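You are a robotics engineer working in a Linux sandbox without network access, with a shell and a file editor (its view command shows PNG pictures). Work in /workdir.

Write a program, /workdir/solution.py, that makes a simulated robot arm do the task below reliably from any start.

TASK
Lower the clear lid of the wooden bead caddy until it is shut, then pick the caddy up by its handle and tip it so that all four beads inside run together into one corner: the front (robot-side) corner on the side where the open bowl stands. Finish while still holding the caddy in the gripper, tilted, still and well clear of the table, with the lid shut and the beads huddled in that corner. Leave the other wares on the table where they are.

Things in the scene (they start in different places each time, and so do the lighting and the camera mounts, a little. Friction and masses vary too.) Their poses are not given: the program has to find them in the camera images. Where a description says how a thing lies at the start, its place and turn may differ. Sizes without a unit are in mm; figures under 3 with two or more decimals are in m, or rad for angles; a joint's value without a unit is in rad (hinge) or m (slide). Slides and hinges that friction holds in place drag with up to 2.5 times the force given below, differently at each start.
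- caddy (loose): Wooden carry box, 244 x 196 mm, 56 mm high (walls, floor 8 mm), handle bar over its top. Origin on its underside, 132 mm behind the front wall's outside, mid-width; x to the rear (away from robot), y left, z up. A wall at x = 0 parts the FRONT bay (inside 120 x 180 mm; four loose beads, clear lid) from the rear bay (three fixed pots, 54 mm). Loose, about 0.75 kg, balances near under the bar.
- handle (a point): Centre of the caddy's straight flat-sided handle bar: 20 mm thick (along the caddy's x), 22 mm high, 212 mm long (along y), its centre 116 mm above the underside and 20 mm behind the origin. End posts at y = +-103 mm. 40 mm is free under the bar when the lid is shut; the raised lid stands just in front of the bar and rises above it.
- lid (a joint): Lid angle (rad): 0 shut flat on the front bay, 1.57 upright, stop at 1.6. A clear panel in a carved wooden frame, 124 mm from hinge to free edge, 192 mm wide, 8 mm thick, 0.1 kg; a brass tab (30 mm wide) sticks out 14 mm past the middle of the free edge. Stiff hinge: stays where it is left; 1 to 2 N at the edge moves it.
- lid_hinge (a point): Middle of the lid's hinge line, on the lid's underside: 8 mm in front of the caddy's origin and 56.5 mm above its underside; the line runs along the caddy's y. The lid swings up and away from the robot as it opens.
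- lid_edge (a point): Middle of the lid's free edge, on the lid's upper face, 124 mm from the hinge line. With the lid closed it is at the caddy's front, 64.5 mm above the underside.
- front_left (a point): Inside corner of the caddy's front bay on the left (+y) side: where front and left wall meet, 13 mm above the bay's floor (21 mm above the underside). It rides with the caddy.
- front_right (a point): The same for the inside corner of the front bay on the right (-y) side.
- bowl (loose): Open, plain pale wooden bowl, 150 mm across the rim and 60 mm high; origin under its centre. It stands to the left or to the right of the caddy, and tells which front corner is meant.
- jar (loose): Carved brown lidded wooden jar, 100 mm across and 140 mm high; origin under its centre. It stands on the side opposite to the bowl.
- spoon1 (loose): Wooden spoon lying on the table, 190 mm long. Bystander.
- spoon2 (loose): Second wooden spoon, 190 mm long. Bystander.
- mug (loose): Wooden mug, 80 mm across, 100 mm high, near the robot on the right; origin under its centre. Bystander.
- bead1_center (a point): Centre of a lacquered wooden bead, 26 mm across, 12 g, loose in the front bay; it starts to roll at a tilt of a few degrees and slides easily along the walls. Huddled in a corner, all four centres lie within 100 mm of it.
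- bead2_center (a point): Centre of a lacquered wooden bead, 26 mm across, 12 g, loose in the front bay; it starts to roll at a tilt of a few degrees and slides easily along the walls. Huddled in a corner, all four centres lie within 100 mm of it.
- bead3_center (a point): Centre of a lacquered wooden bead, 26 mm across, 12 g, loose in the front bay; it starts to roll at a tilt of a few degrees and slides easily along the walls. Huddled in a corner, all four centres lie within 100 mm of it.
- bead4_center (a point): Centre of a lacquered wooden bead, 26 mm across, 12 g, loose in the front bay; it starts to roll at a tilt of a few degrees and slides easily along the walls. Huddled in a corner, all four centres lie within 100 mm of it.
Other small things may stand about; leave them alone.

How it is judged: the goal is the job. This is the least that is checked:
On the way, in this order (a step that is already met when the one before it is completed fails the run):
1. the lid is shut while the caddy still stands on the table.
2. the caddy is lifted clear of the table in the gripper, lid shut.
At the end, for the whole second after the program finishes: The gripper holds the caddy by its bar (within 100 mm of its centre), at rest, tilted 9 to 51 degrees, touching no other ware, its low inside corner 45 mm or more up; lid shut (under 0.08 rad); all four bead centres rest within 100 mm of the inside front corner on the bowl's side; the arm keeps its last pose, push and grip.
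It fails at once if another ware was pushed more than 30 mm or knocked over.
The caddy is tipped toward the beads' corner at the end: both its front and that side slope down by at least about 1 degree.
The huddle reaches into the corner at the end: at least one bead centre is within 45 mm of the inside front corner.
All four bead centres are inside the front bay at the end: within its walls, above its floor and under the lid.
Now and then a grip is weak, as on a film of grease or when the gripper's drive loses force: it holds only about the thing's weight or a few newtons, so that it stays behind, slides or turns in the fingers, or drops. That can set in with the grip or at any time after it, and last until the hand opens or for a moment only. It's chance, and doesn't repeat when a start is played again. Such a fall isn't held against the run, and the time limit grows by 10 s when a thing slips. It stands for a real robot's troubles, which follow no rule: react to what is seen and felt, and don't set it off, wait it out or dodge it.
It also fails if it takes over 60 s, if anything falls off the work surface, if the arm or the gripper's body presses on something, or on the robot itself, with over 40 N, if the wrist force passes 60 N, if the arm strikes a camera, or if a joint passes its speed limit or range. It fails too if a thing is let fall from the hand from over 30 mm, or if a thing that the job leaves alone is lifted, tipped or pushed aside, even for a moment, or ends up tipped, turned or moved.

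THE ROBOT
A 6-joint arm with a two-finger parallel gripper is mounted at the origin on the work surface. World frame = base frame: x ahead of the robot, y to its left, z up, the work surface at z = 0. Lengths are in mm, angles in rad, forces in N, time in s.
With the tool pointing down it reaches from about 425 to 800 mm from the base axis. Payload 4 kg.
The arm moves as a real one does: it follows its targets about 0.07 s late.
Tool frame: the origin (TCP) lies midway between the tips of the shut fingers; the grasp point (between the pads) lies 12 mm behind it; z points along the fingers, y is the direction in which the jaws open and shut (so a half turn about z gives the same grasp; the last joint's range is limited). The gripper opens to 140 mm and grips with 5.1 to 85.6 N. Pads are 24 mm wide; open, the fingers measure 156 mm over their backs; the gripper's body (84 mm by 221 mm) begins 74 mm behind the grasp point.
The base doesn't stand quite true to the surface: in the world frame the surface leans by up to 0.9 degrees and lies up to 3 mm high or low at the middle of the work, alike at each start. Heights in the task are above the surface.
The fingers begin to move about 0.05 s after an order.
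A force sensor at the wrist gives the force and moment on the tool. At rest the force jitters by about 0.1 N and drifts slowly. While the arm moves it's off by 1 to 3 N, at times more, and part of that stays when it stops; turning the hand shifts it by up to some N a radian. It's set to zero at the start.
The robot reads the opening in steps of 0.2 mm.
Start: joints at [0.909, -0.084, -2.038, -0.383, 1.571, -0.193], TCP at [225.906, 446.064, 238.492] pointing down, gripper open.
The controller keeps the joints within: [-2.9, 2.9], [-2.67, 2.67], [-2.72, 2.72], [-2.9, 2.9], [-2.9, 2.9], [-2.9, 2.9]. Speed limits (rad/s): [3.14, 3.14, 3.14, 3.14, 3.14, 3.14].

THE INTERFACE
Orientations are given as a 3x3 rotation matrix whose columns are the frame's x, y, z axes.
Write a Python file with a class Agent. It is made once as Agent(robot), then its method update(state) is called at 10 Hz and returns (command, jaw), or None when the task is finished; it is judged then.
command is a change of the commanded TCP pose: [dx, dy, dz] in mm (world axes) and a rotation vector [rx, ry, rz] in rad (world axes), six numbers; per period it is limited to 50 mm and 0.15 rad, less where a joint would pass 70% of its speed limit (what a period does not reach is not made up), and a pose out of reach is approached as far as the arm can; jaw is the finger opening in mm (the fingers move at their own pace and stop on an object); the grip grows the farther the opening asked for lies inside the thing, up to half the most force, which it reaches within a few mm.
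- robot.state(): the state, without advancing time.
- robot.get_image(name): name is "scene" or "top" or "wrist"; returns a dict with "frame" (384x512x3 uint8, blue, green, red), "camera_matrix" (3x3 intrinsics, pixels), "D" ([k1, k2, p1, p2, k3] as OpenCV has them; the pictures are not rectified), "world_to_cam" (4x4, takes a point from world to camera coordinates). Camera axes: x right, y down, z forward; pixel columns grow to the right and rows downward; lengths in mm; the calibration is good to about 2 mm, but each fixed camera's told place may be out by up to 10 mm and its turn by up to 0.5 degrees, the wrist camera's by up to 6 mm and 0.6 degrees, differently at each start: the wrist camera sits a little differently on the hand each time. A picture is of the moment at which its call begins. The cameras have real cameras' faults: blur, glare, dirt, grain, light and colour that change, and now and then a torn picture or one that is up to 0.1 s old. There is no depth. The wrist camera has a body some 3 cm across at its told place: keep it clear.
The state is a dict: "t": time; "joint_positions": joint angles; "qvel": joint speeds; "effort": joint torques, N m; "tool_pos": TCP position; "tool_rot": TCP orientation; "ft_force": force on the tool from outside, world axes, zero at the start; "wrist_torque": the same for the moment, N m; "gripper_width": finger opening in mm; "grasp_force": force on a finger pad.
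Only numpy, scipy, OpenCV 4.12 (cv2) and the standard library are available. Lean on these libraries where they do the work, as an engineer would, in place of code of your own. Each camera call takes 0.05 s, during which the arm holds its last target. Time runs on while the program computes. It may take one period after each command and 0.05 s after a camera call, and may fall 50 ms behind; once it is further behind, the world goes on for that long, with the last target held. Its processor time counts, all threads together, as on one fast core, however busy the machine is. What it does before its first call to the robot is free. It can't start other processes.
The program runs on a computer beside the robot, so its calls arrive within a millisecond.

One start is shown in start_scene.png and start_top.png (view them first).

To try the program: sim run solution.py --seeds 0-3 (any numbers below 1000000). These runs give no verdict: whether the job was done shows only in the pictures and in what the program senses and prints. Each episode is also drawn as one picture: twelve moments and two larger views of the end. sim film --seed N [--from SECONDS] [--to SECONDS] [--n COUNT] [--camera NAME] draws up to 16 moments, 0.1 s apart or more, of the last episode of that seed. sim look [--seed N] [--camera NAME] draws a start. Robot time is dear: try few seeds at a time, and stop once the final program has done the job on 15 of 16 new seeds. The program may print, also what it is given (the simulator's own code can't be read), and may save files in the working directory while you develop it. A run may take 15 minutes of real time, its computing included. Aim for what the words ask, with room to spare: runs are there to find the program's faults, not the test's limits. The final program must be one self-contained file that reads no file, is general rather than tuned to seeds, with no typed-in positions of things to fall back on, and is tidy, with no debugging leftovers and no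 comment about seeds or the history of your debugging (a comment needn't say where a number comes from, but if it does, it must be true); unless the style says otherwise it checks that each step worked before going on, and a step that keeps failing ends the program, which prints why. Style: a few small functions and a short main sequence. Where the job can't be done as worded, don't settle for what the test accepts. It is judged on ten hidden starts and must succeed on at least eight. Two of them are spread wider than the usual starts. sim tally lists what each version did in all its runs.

```bash
cd /workdir; ls -la; sim --help; nproc; python3 -V
```

View /workdir/start_scene.png

View /workdir/start_top.png

```text
total 664
drwxr-xr-x  3 agent agent   4096 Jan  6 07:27 .
drwxr-xr-x 23 root  root    4096 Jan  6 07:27 ..
drwxr-xr-x  2 agent agent   4096 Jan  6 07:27 pics
-rw-r--r--  1 agent agent 436525 Jan  1  1970 start_scene.png
-rw-r--r--  1 agent agent 227038 Jan  1  1970 start_top.png
usage: sim [-h] {run,look,film,tally} ...

positional arguments:
  {run,look,film,tally}

options:
  -h, --help            show this help message and exit
4
Python 3.13.15
```

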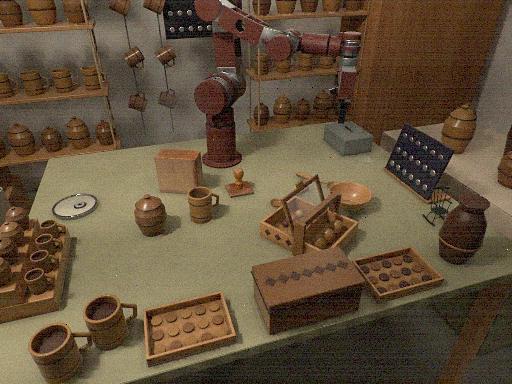

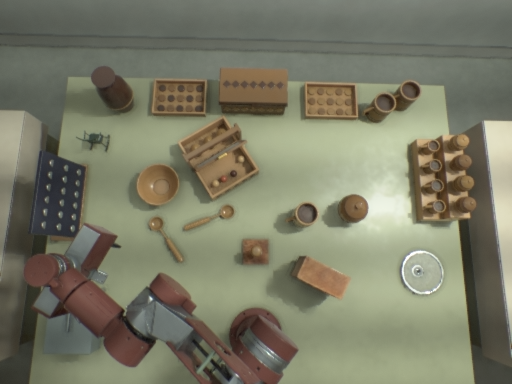

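```bash
cd /workdir; ls pics; for c in run look film tally; do sim $c --help; done; sim look --seed 1; sim look --seed 1 --camera wrist; python3 -c "import cv2,scipy,numpy;print(cv2.__version__,scipy.__version__,numpy.__version__)"; pip list 2>/dev/null
```

```text
usage: sim run [-h] [--seeds SEEDS] [--film] program

positional arguments:
  program

options:
  -h, --help     show this help message and exit
  --seeds SEEDS
  --film
usage: sim look [-h] [--seed SEED] [--camera CAMERA]

options:
  -h, --help       show this help message and exit
  --seed SEED
  --camera CAMERA
usage: sim film [-h] [--seed SEED] [--from START] [--to STOP] [--n N]
                [--camera CAMERA]

options:
  -h, --help       show this help message and exit
  --seed SEED
  --from START
  --to STOP
  --n N
  --camera CAMERA
usage: sim tally [-h] [program]

positional arguments:
  program

options:
  -h, --help  show this help message and exit
picture: /workdir/pics/look_1.png
picture: /workdir/pics/look_2.png
4.12.0 1.16.1 2.3.5
```

View /workdir/pics/look_1.png

View /workdir/pics/look_2.png

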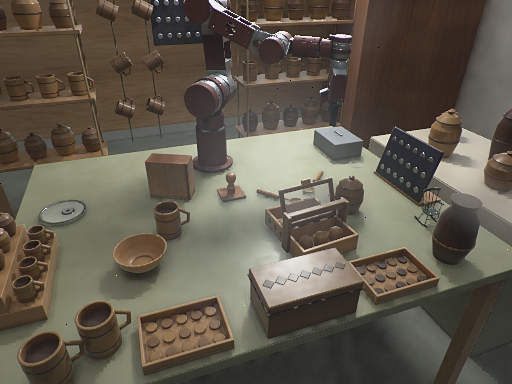

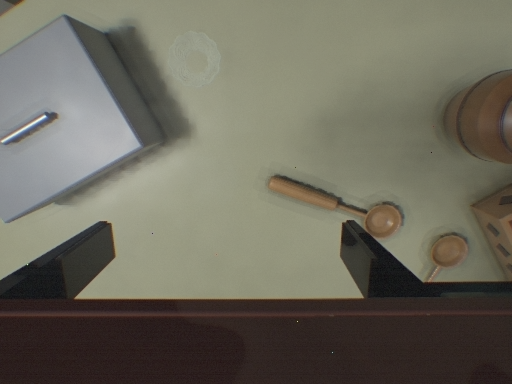

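```bash
cd /workdir; mkdir -p data; cat > cap.py <<'E'
import pickle,time,numpy as np
class Agent:
    def __init__(s,r):
        s.r=r
    def update(s,st):
        d={n:s.r.get_image(n) for n in("scene","top","wrist")}
        d['st']=st
        np.set_printoptions(precision=3,suppress=True)
        print(st)
        for n in("scene","top","wrist"): print(n,{k:v for k,v in d[n].items() if k!='frame'}, np.linalg.inv(d[n]['world_to_cam']))
        T=np.eye(4);T[:3,:3]=st['tool_rot'];T[:3,3]=st['tool_pos']
        print(np.linalg.inv(T)@np.linalg.inv(d['wrist']['world_to_cam']))
        pickle.dump(d,open('data/cap_%d.pkl'%int(time.time()*1000),'wb'))
        return None
E
sim run cap.py --seeds 0-1; ls data; for s in 2 3 4 5 6 7 8 9 10 11 12 13; do sim look --seed $s --camera top; done
```

```text
seed 0: ran (1.45 s)
  peaks (forces smoothed over 0.04 s; joint_speed as a share of its limit): {'wrist_N': 0.11, 'joint_speed': 0.0}
  printed:
    {'t': 0.0, 'joint_positions': array([ 0.909, -0.084, -2.047, -0.379,  1.571, -0.193]), 'qvel': array([-0.001, -0.   , -0.   , -0.001, -0.002,  0.   ]), 'effort': array([  0.399, -26.537,  25.639,  -6.094,   0.012,   0.019]), 'tool_pos': array([223.063, 442.282, 232.658]), 'tool_rot': array([[ 0.452,  0.892, -0.009],
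           [ 0.892, -0.452, -0.011],
           [-0.014, -0.003, -1.   ]]), 'ft_force': array([0., 0., 0.]), 'wrist_torque': array([-0.   , -0.001,  0.   ]), 'grasp_force': 0.0, 'gripper_width': 140.448}
    scene {'camera_matrix': array([[366.331,   0.   , 255.5  ],
           [  0.   , 366.331, 191.5  ],
           [  0.   ,   0.   ,   1.   ]]), 'D': array([0., 0., 0., 0., 0.]), 'world_to_cam': array([[   0.315,    0.949,    0.014, -175.72 ],
           [   0.52 ,   -0.16 ,   -0.839, -137.904],
           [  -0.794,    0.271,   -0.544, 1647.653],
           [   0.   ,    0.   ,    0.   ,    1.   ]])} [[   0.315    0.52    -0.794 1435.182]
     [   0.949   -0.16     0.271 -302.436]
     [   0.014   -0.839   -0.544  783.225]
     [   0.       0.       0.       1.   ]]
    top {'camera_matrix': array([[347.168,   0.   , 255.836],
           [  0.   , 346.768, 190.58 ],
           [  0.   ,   0.   ,   1.   ]]), 'D': array([-0.054,  0.059, -0.001,  0.001, -0.019]), 'world_to_cam': array([[  -0.027,   -1.   ,   -0.006,   22.748],
           [  -0.972,    0.028,   -0.234,  505.325],
           [   0.234,   -0.001,   -0.972, 1149.956],
           [   0.   ,    0.   ,    0.   ,    1.   ]])} [[  -0.027   -0.972    0.234  222.161]
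     [  -1.       0.028   -0.001    9.781]
     [  -0.006   -0.234   -0.972 1236.454]
     [   0.       0.       0.       1.   ]]
    wrist {'camera_matrix': array([[313.088,   0.   , 258.084],
           [  0.   , 312.728, 191.612],
           [  0.   ,   0.   ,   1.   ]]), 'D': array([-0.055,  0.06 ,  0.   ,  0.001, -0.02 ]), 'world_to_cam': array([[  0.892,  -0.452,  -0.003, -13.911],
           [ -0.437,  -0.862,   0.256, 444.062],
           [ -0.118,  -0.228,  -0.967, 546.102],
           [  0.   ,   0.   ,   0.   ,   1.   ]])} [[  0.892  -0.437  -0.118 271.017]
     [ -0.452  -0.862  -0.228 500.857]
     [ -0.003   0.256  -0.967 413.889]
     [  0.      0.      0.      1.   ]]
    [[  -0.001   -0.97    -0.243   71.426]
     [   1.      -0.001   -0.      15.831]
     [   0.      -0.243    0.97  -182.272]
     [   0.       0.       0.       1.   ]]
seed 1: ran (1.45 s)
  peaks (forces smoothed over 0.04 s; joint_speed as a share of its limit): {'wrist_N': 0.11, 'joint_speed': 0.0}
  printed:
    {'t': 0.0, 'joint_positions': array([ 0.909, -0.084, -2.047, -0.379,  1.571, -0.192]), 'qvel': array([-0.002,  0.   , -0.   , -0.001,  0.   ,  0.001]), 'effort': array([  0.41 , -26.598,  25.662,  -6.087,   0.064,   0.043]), 'tool_pos': array([223.039, 442.283, 232.626]), 'tool_rot': array([[ 0.452,  0.892, -0.009],
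           [ 0.892, -0.452, -0.011],
           [-0.014, -0.003, -1.   ]]), 'ft_force': array([0., 0., 0.]), 'wrist_torque': array([0.009, 0.006, 0.003]), 'grasp_force': 0.0, 'gripper_width': 140.448}
    scene {'camera_matrix': array([[366.331,   0.   , 255.5  ],
           [  0.   , 366.331, 191.5  ],
           [  0.   ,   0.   ,   1.   ]]), 'D': array([0., 0., 0., 0., 0.]), 'world_to_cam': array([[   0.336,    0.942,    0.018, -192.976],
           [   0.498,   -0.162,   -0.852, -138.672],
           [  -0.799,    0.295,   -0.524, 1634.366],
           [   0.   ,    0.   ,    0.   ,    1.   ]])} [[   0.336    0.498   -0.799 1440.292]
     [   0.942   -0.162    0.295 -322.57 ]
     [   0.018   -0.852   -0.524  741.033]
     [   0.       0.       0.       1.   ]]
    top {'camera_matrix': array([[347.168,   0.   , 255.836],
           [  0.   , 346.768, 190.58 ],
           [  0.   ,   0.   ,   1.   ]]), 'D': array([-0.054,  0.059, -0.001,  0.001, -0.019]), 'world_to_cam': array([[  -0.038,   -0.999,   -0.016,   49.11 ],
           [  -0.969,    0.041,   -0.242,  495.742],
           [   0.242,    0.006,   -0.97 , 1168.222],
           [   0.   ,    0.   ,    0.   ,    1.   ]])} [[  -0.038   -0.969    0.242  199.461]
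     [  -0.999    0.041    0.006   21.817]
     [  -0.016   -0.242   -0.97  1254.055]
     [   0.       0.       0.       1.   ]]
    wrist {'camera_matrix': array([[313.088,   0.   , 258.084],
           [  0.   , 312.728, 191.612],
           [  0.   ,   0.   ,   1.   ]]), 'D': array([-0.055,  0.06 ,  0.   ,  0.001, -0.02 ]), 'world_to_cam': array([[  0.892,  -0.452,  -0.003, -13.936],
           [ -0.437,  -0.862,   0.257, 444.036],
           [ -0.119,  -0.228,  -0.967, 546.1  ],
           [  0.   ,   0.   ,   0.   ,   1.   ]])} [[  0.892  -0.437  -0.119 271.056]
     [ -0.452  -0.862  -0.228 500.834]
     [ -0.003   0.257  -0.967 413.861]
     [  0.      0.      0.      1.   ]]
    [[  -0.001   -0.97    -0.243   71.427]
     [   1.      -0.001   -0.      15.891]
     [   0.      -0.243    0.97  -182.279]
     [   0.       0.       0.       1.   ]]
2 run
cap_1799220741979.pkl
cap_1799220744017.pkl
picture: /workdir/pics/look_3.png
picture: /workdir/pics/look_4.png
picture: /workdir/pics/look_5.png
picture: /workdir/pics/look_6.png
picture: /workdir/pics/look_7.png
picture: /workdir/pics/look_8.png
picture: /workdir/pics/look_9.png
picture: /workdir/pics/look_10.png
picture: /workdir/pics/look_11.png
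picture: /workdir/pics/look_12.png
picture: /workdir/pics/look_13.png
picture: /workdir/pics/look_14.png
```

```bash
cd /workdir; cat > mont.py <<'E'
import cv2,numpy as np,sys
def mont(ims,c):
    ims=list(ims)
    while len(ims)%c: ims.append(np.zeros_like(ims[0]))
    return np.vstack([np.hstack(ims[i:i+c]) for i in range(0,len(ims),c)])
E
python3 -c "
from mont import *
cv2.imwrite('m.png',mont([cv2.imread('pics/look_%d.png'%i) for i in range(3,15)],3))
cv2.imwrite('m2.png',mont([cv2.resize(cv2.imread('pics/look_%d.png'%i)[60:270,110:400],None,fx=3,fy=3,interpolation=cv2.INTER_CUBIC) for i in range(3,7)],2))
"
```

View /workdir/m.png

View /workdir/m2.png

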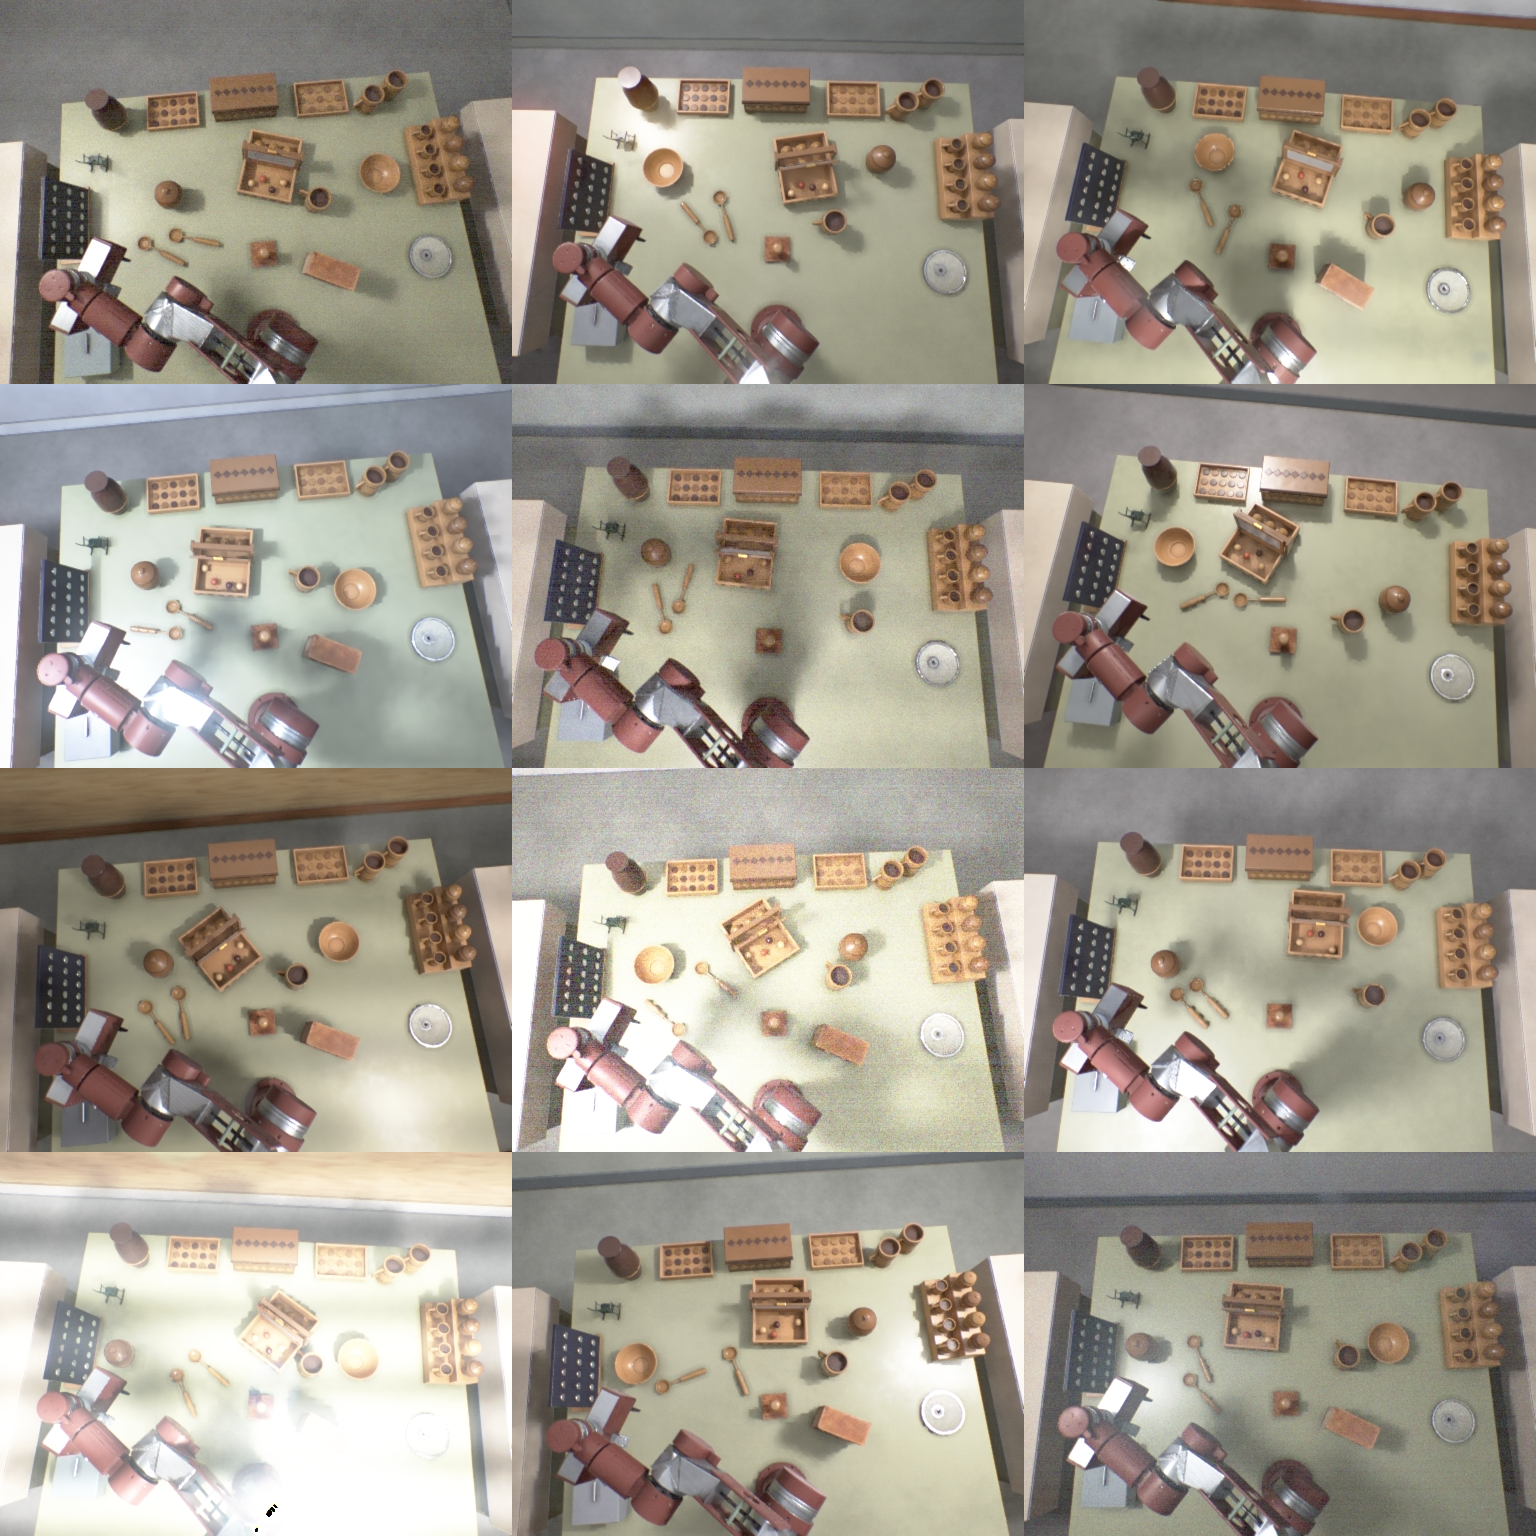

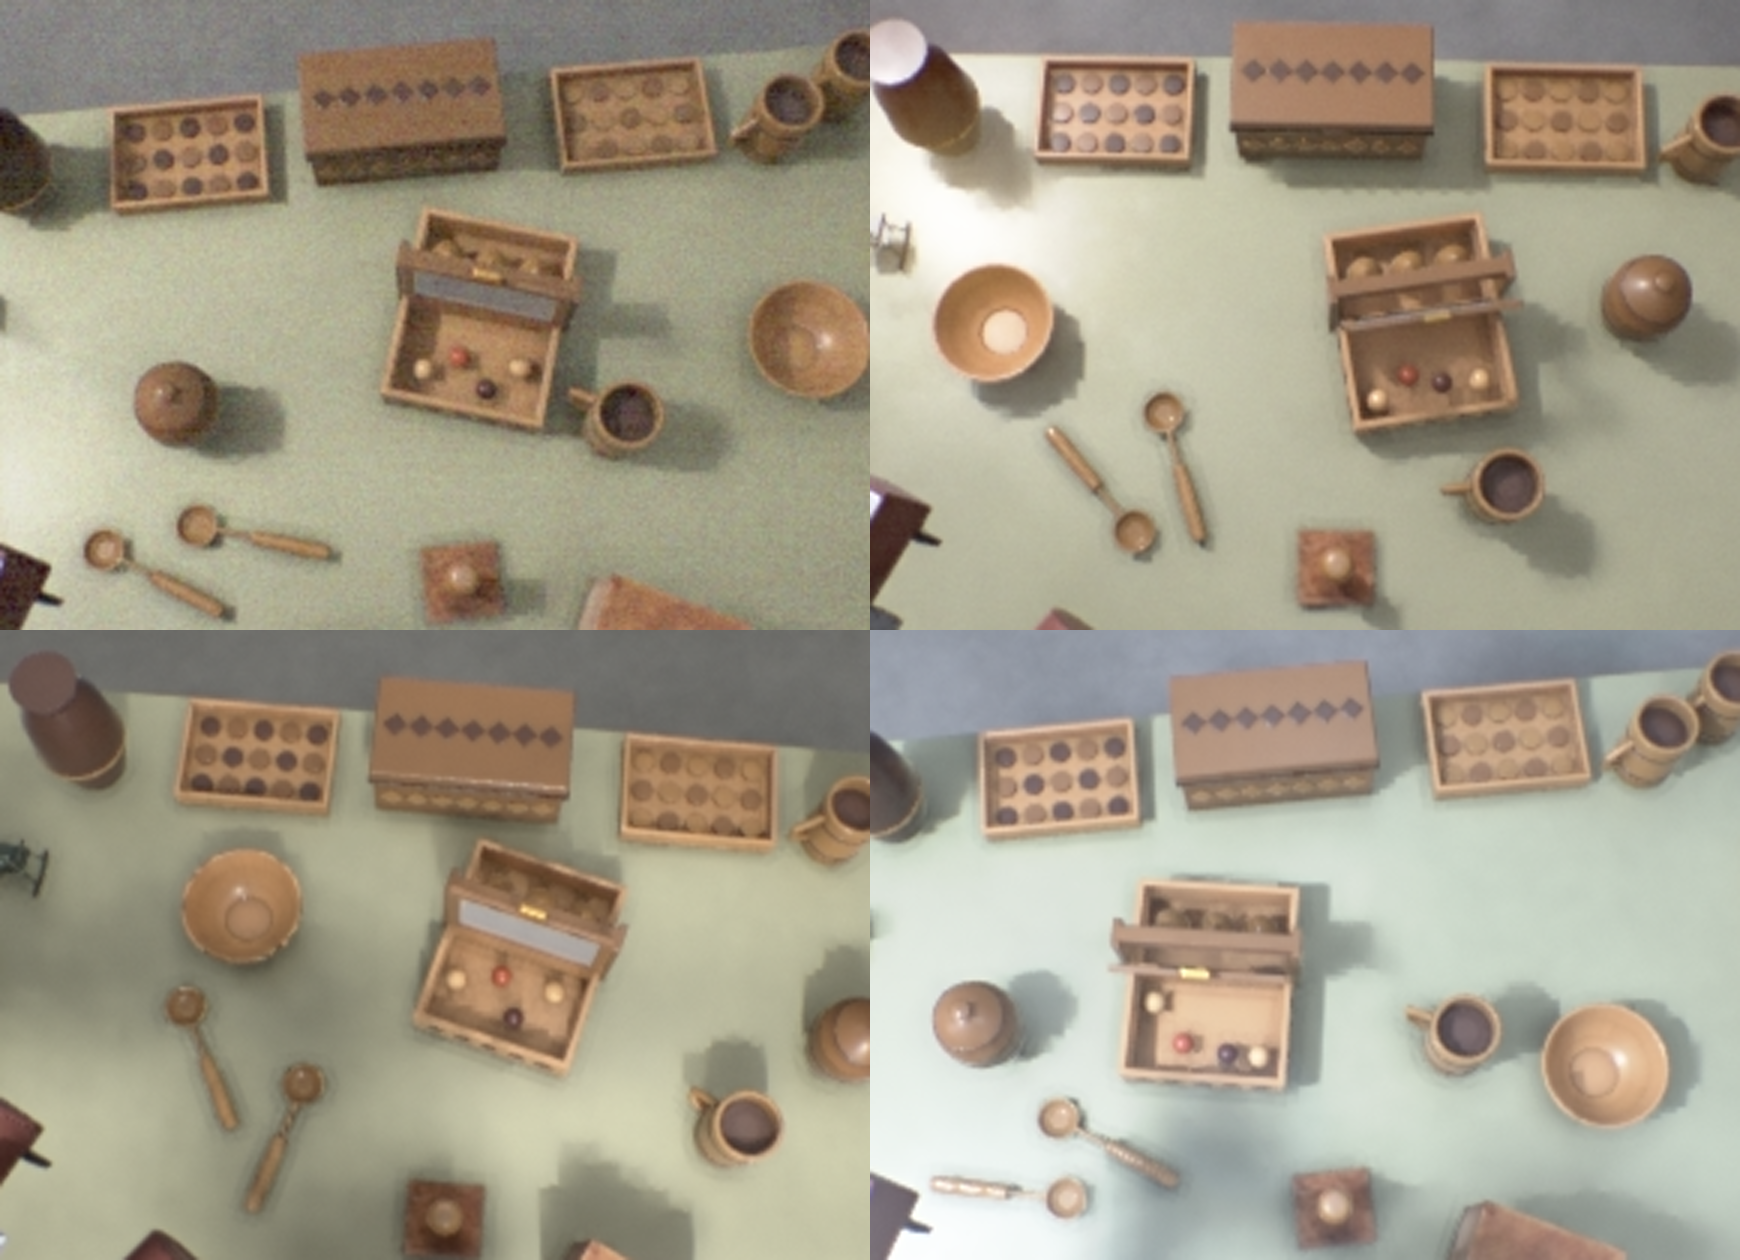

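```bash
cd /workdir; mkdir -p tops; for i in $(seq 3 14); do cp pics/look_$i.png tops/$((i-1)).png; done; for s in $(seq 14 49); do p=$(sim look --seed $s --camera top | cut -d' ' -f2); cp $p tops/$s.png; done
python3 -c "
from mont import *
cv2.imwrite('m.png',mont([cv2.imread('tops/%d.png'%i)[50:290,70:450] for i in range(14,50)],6))
def w(i):
    im=cv2.GaussianBlur(cv2.imread('tops/%d.png'%i).astype('f4'),(0,0),1)+8
    L=np.log(im)
    a=L[...,2]-L[...,1]; b=L[...,1]-L[...,0]
    return np.hstack([np.clip(128+400*a,0,255)[50:290,70:450],np.clip(60+300*b,0,255)[50:290,70:450]]).astype('u1')
cv2.imwrite('m2.png',mont([w(i) for i in (2,3,5,6,8,9,11,13)],2))
"
```

View /workdir/m.png

View /workdir/m2.png

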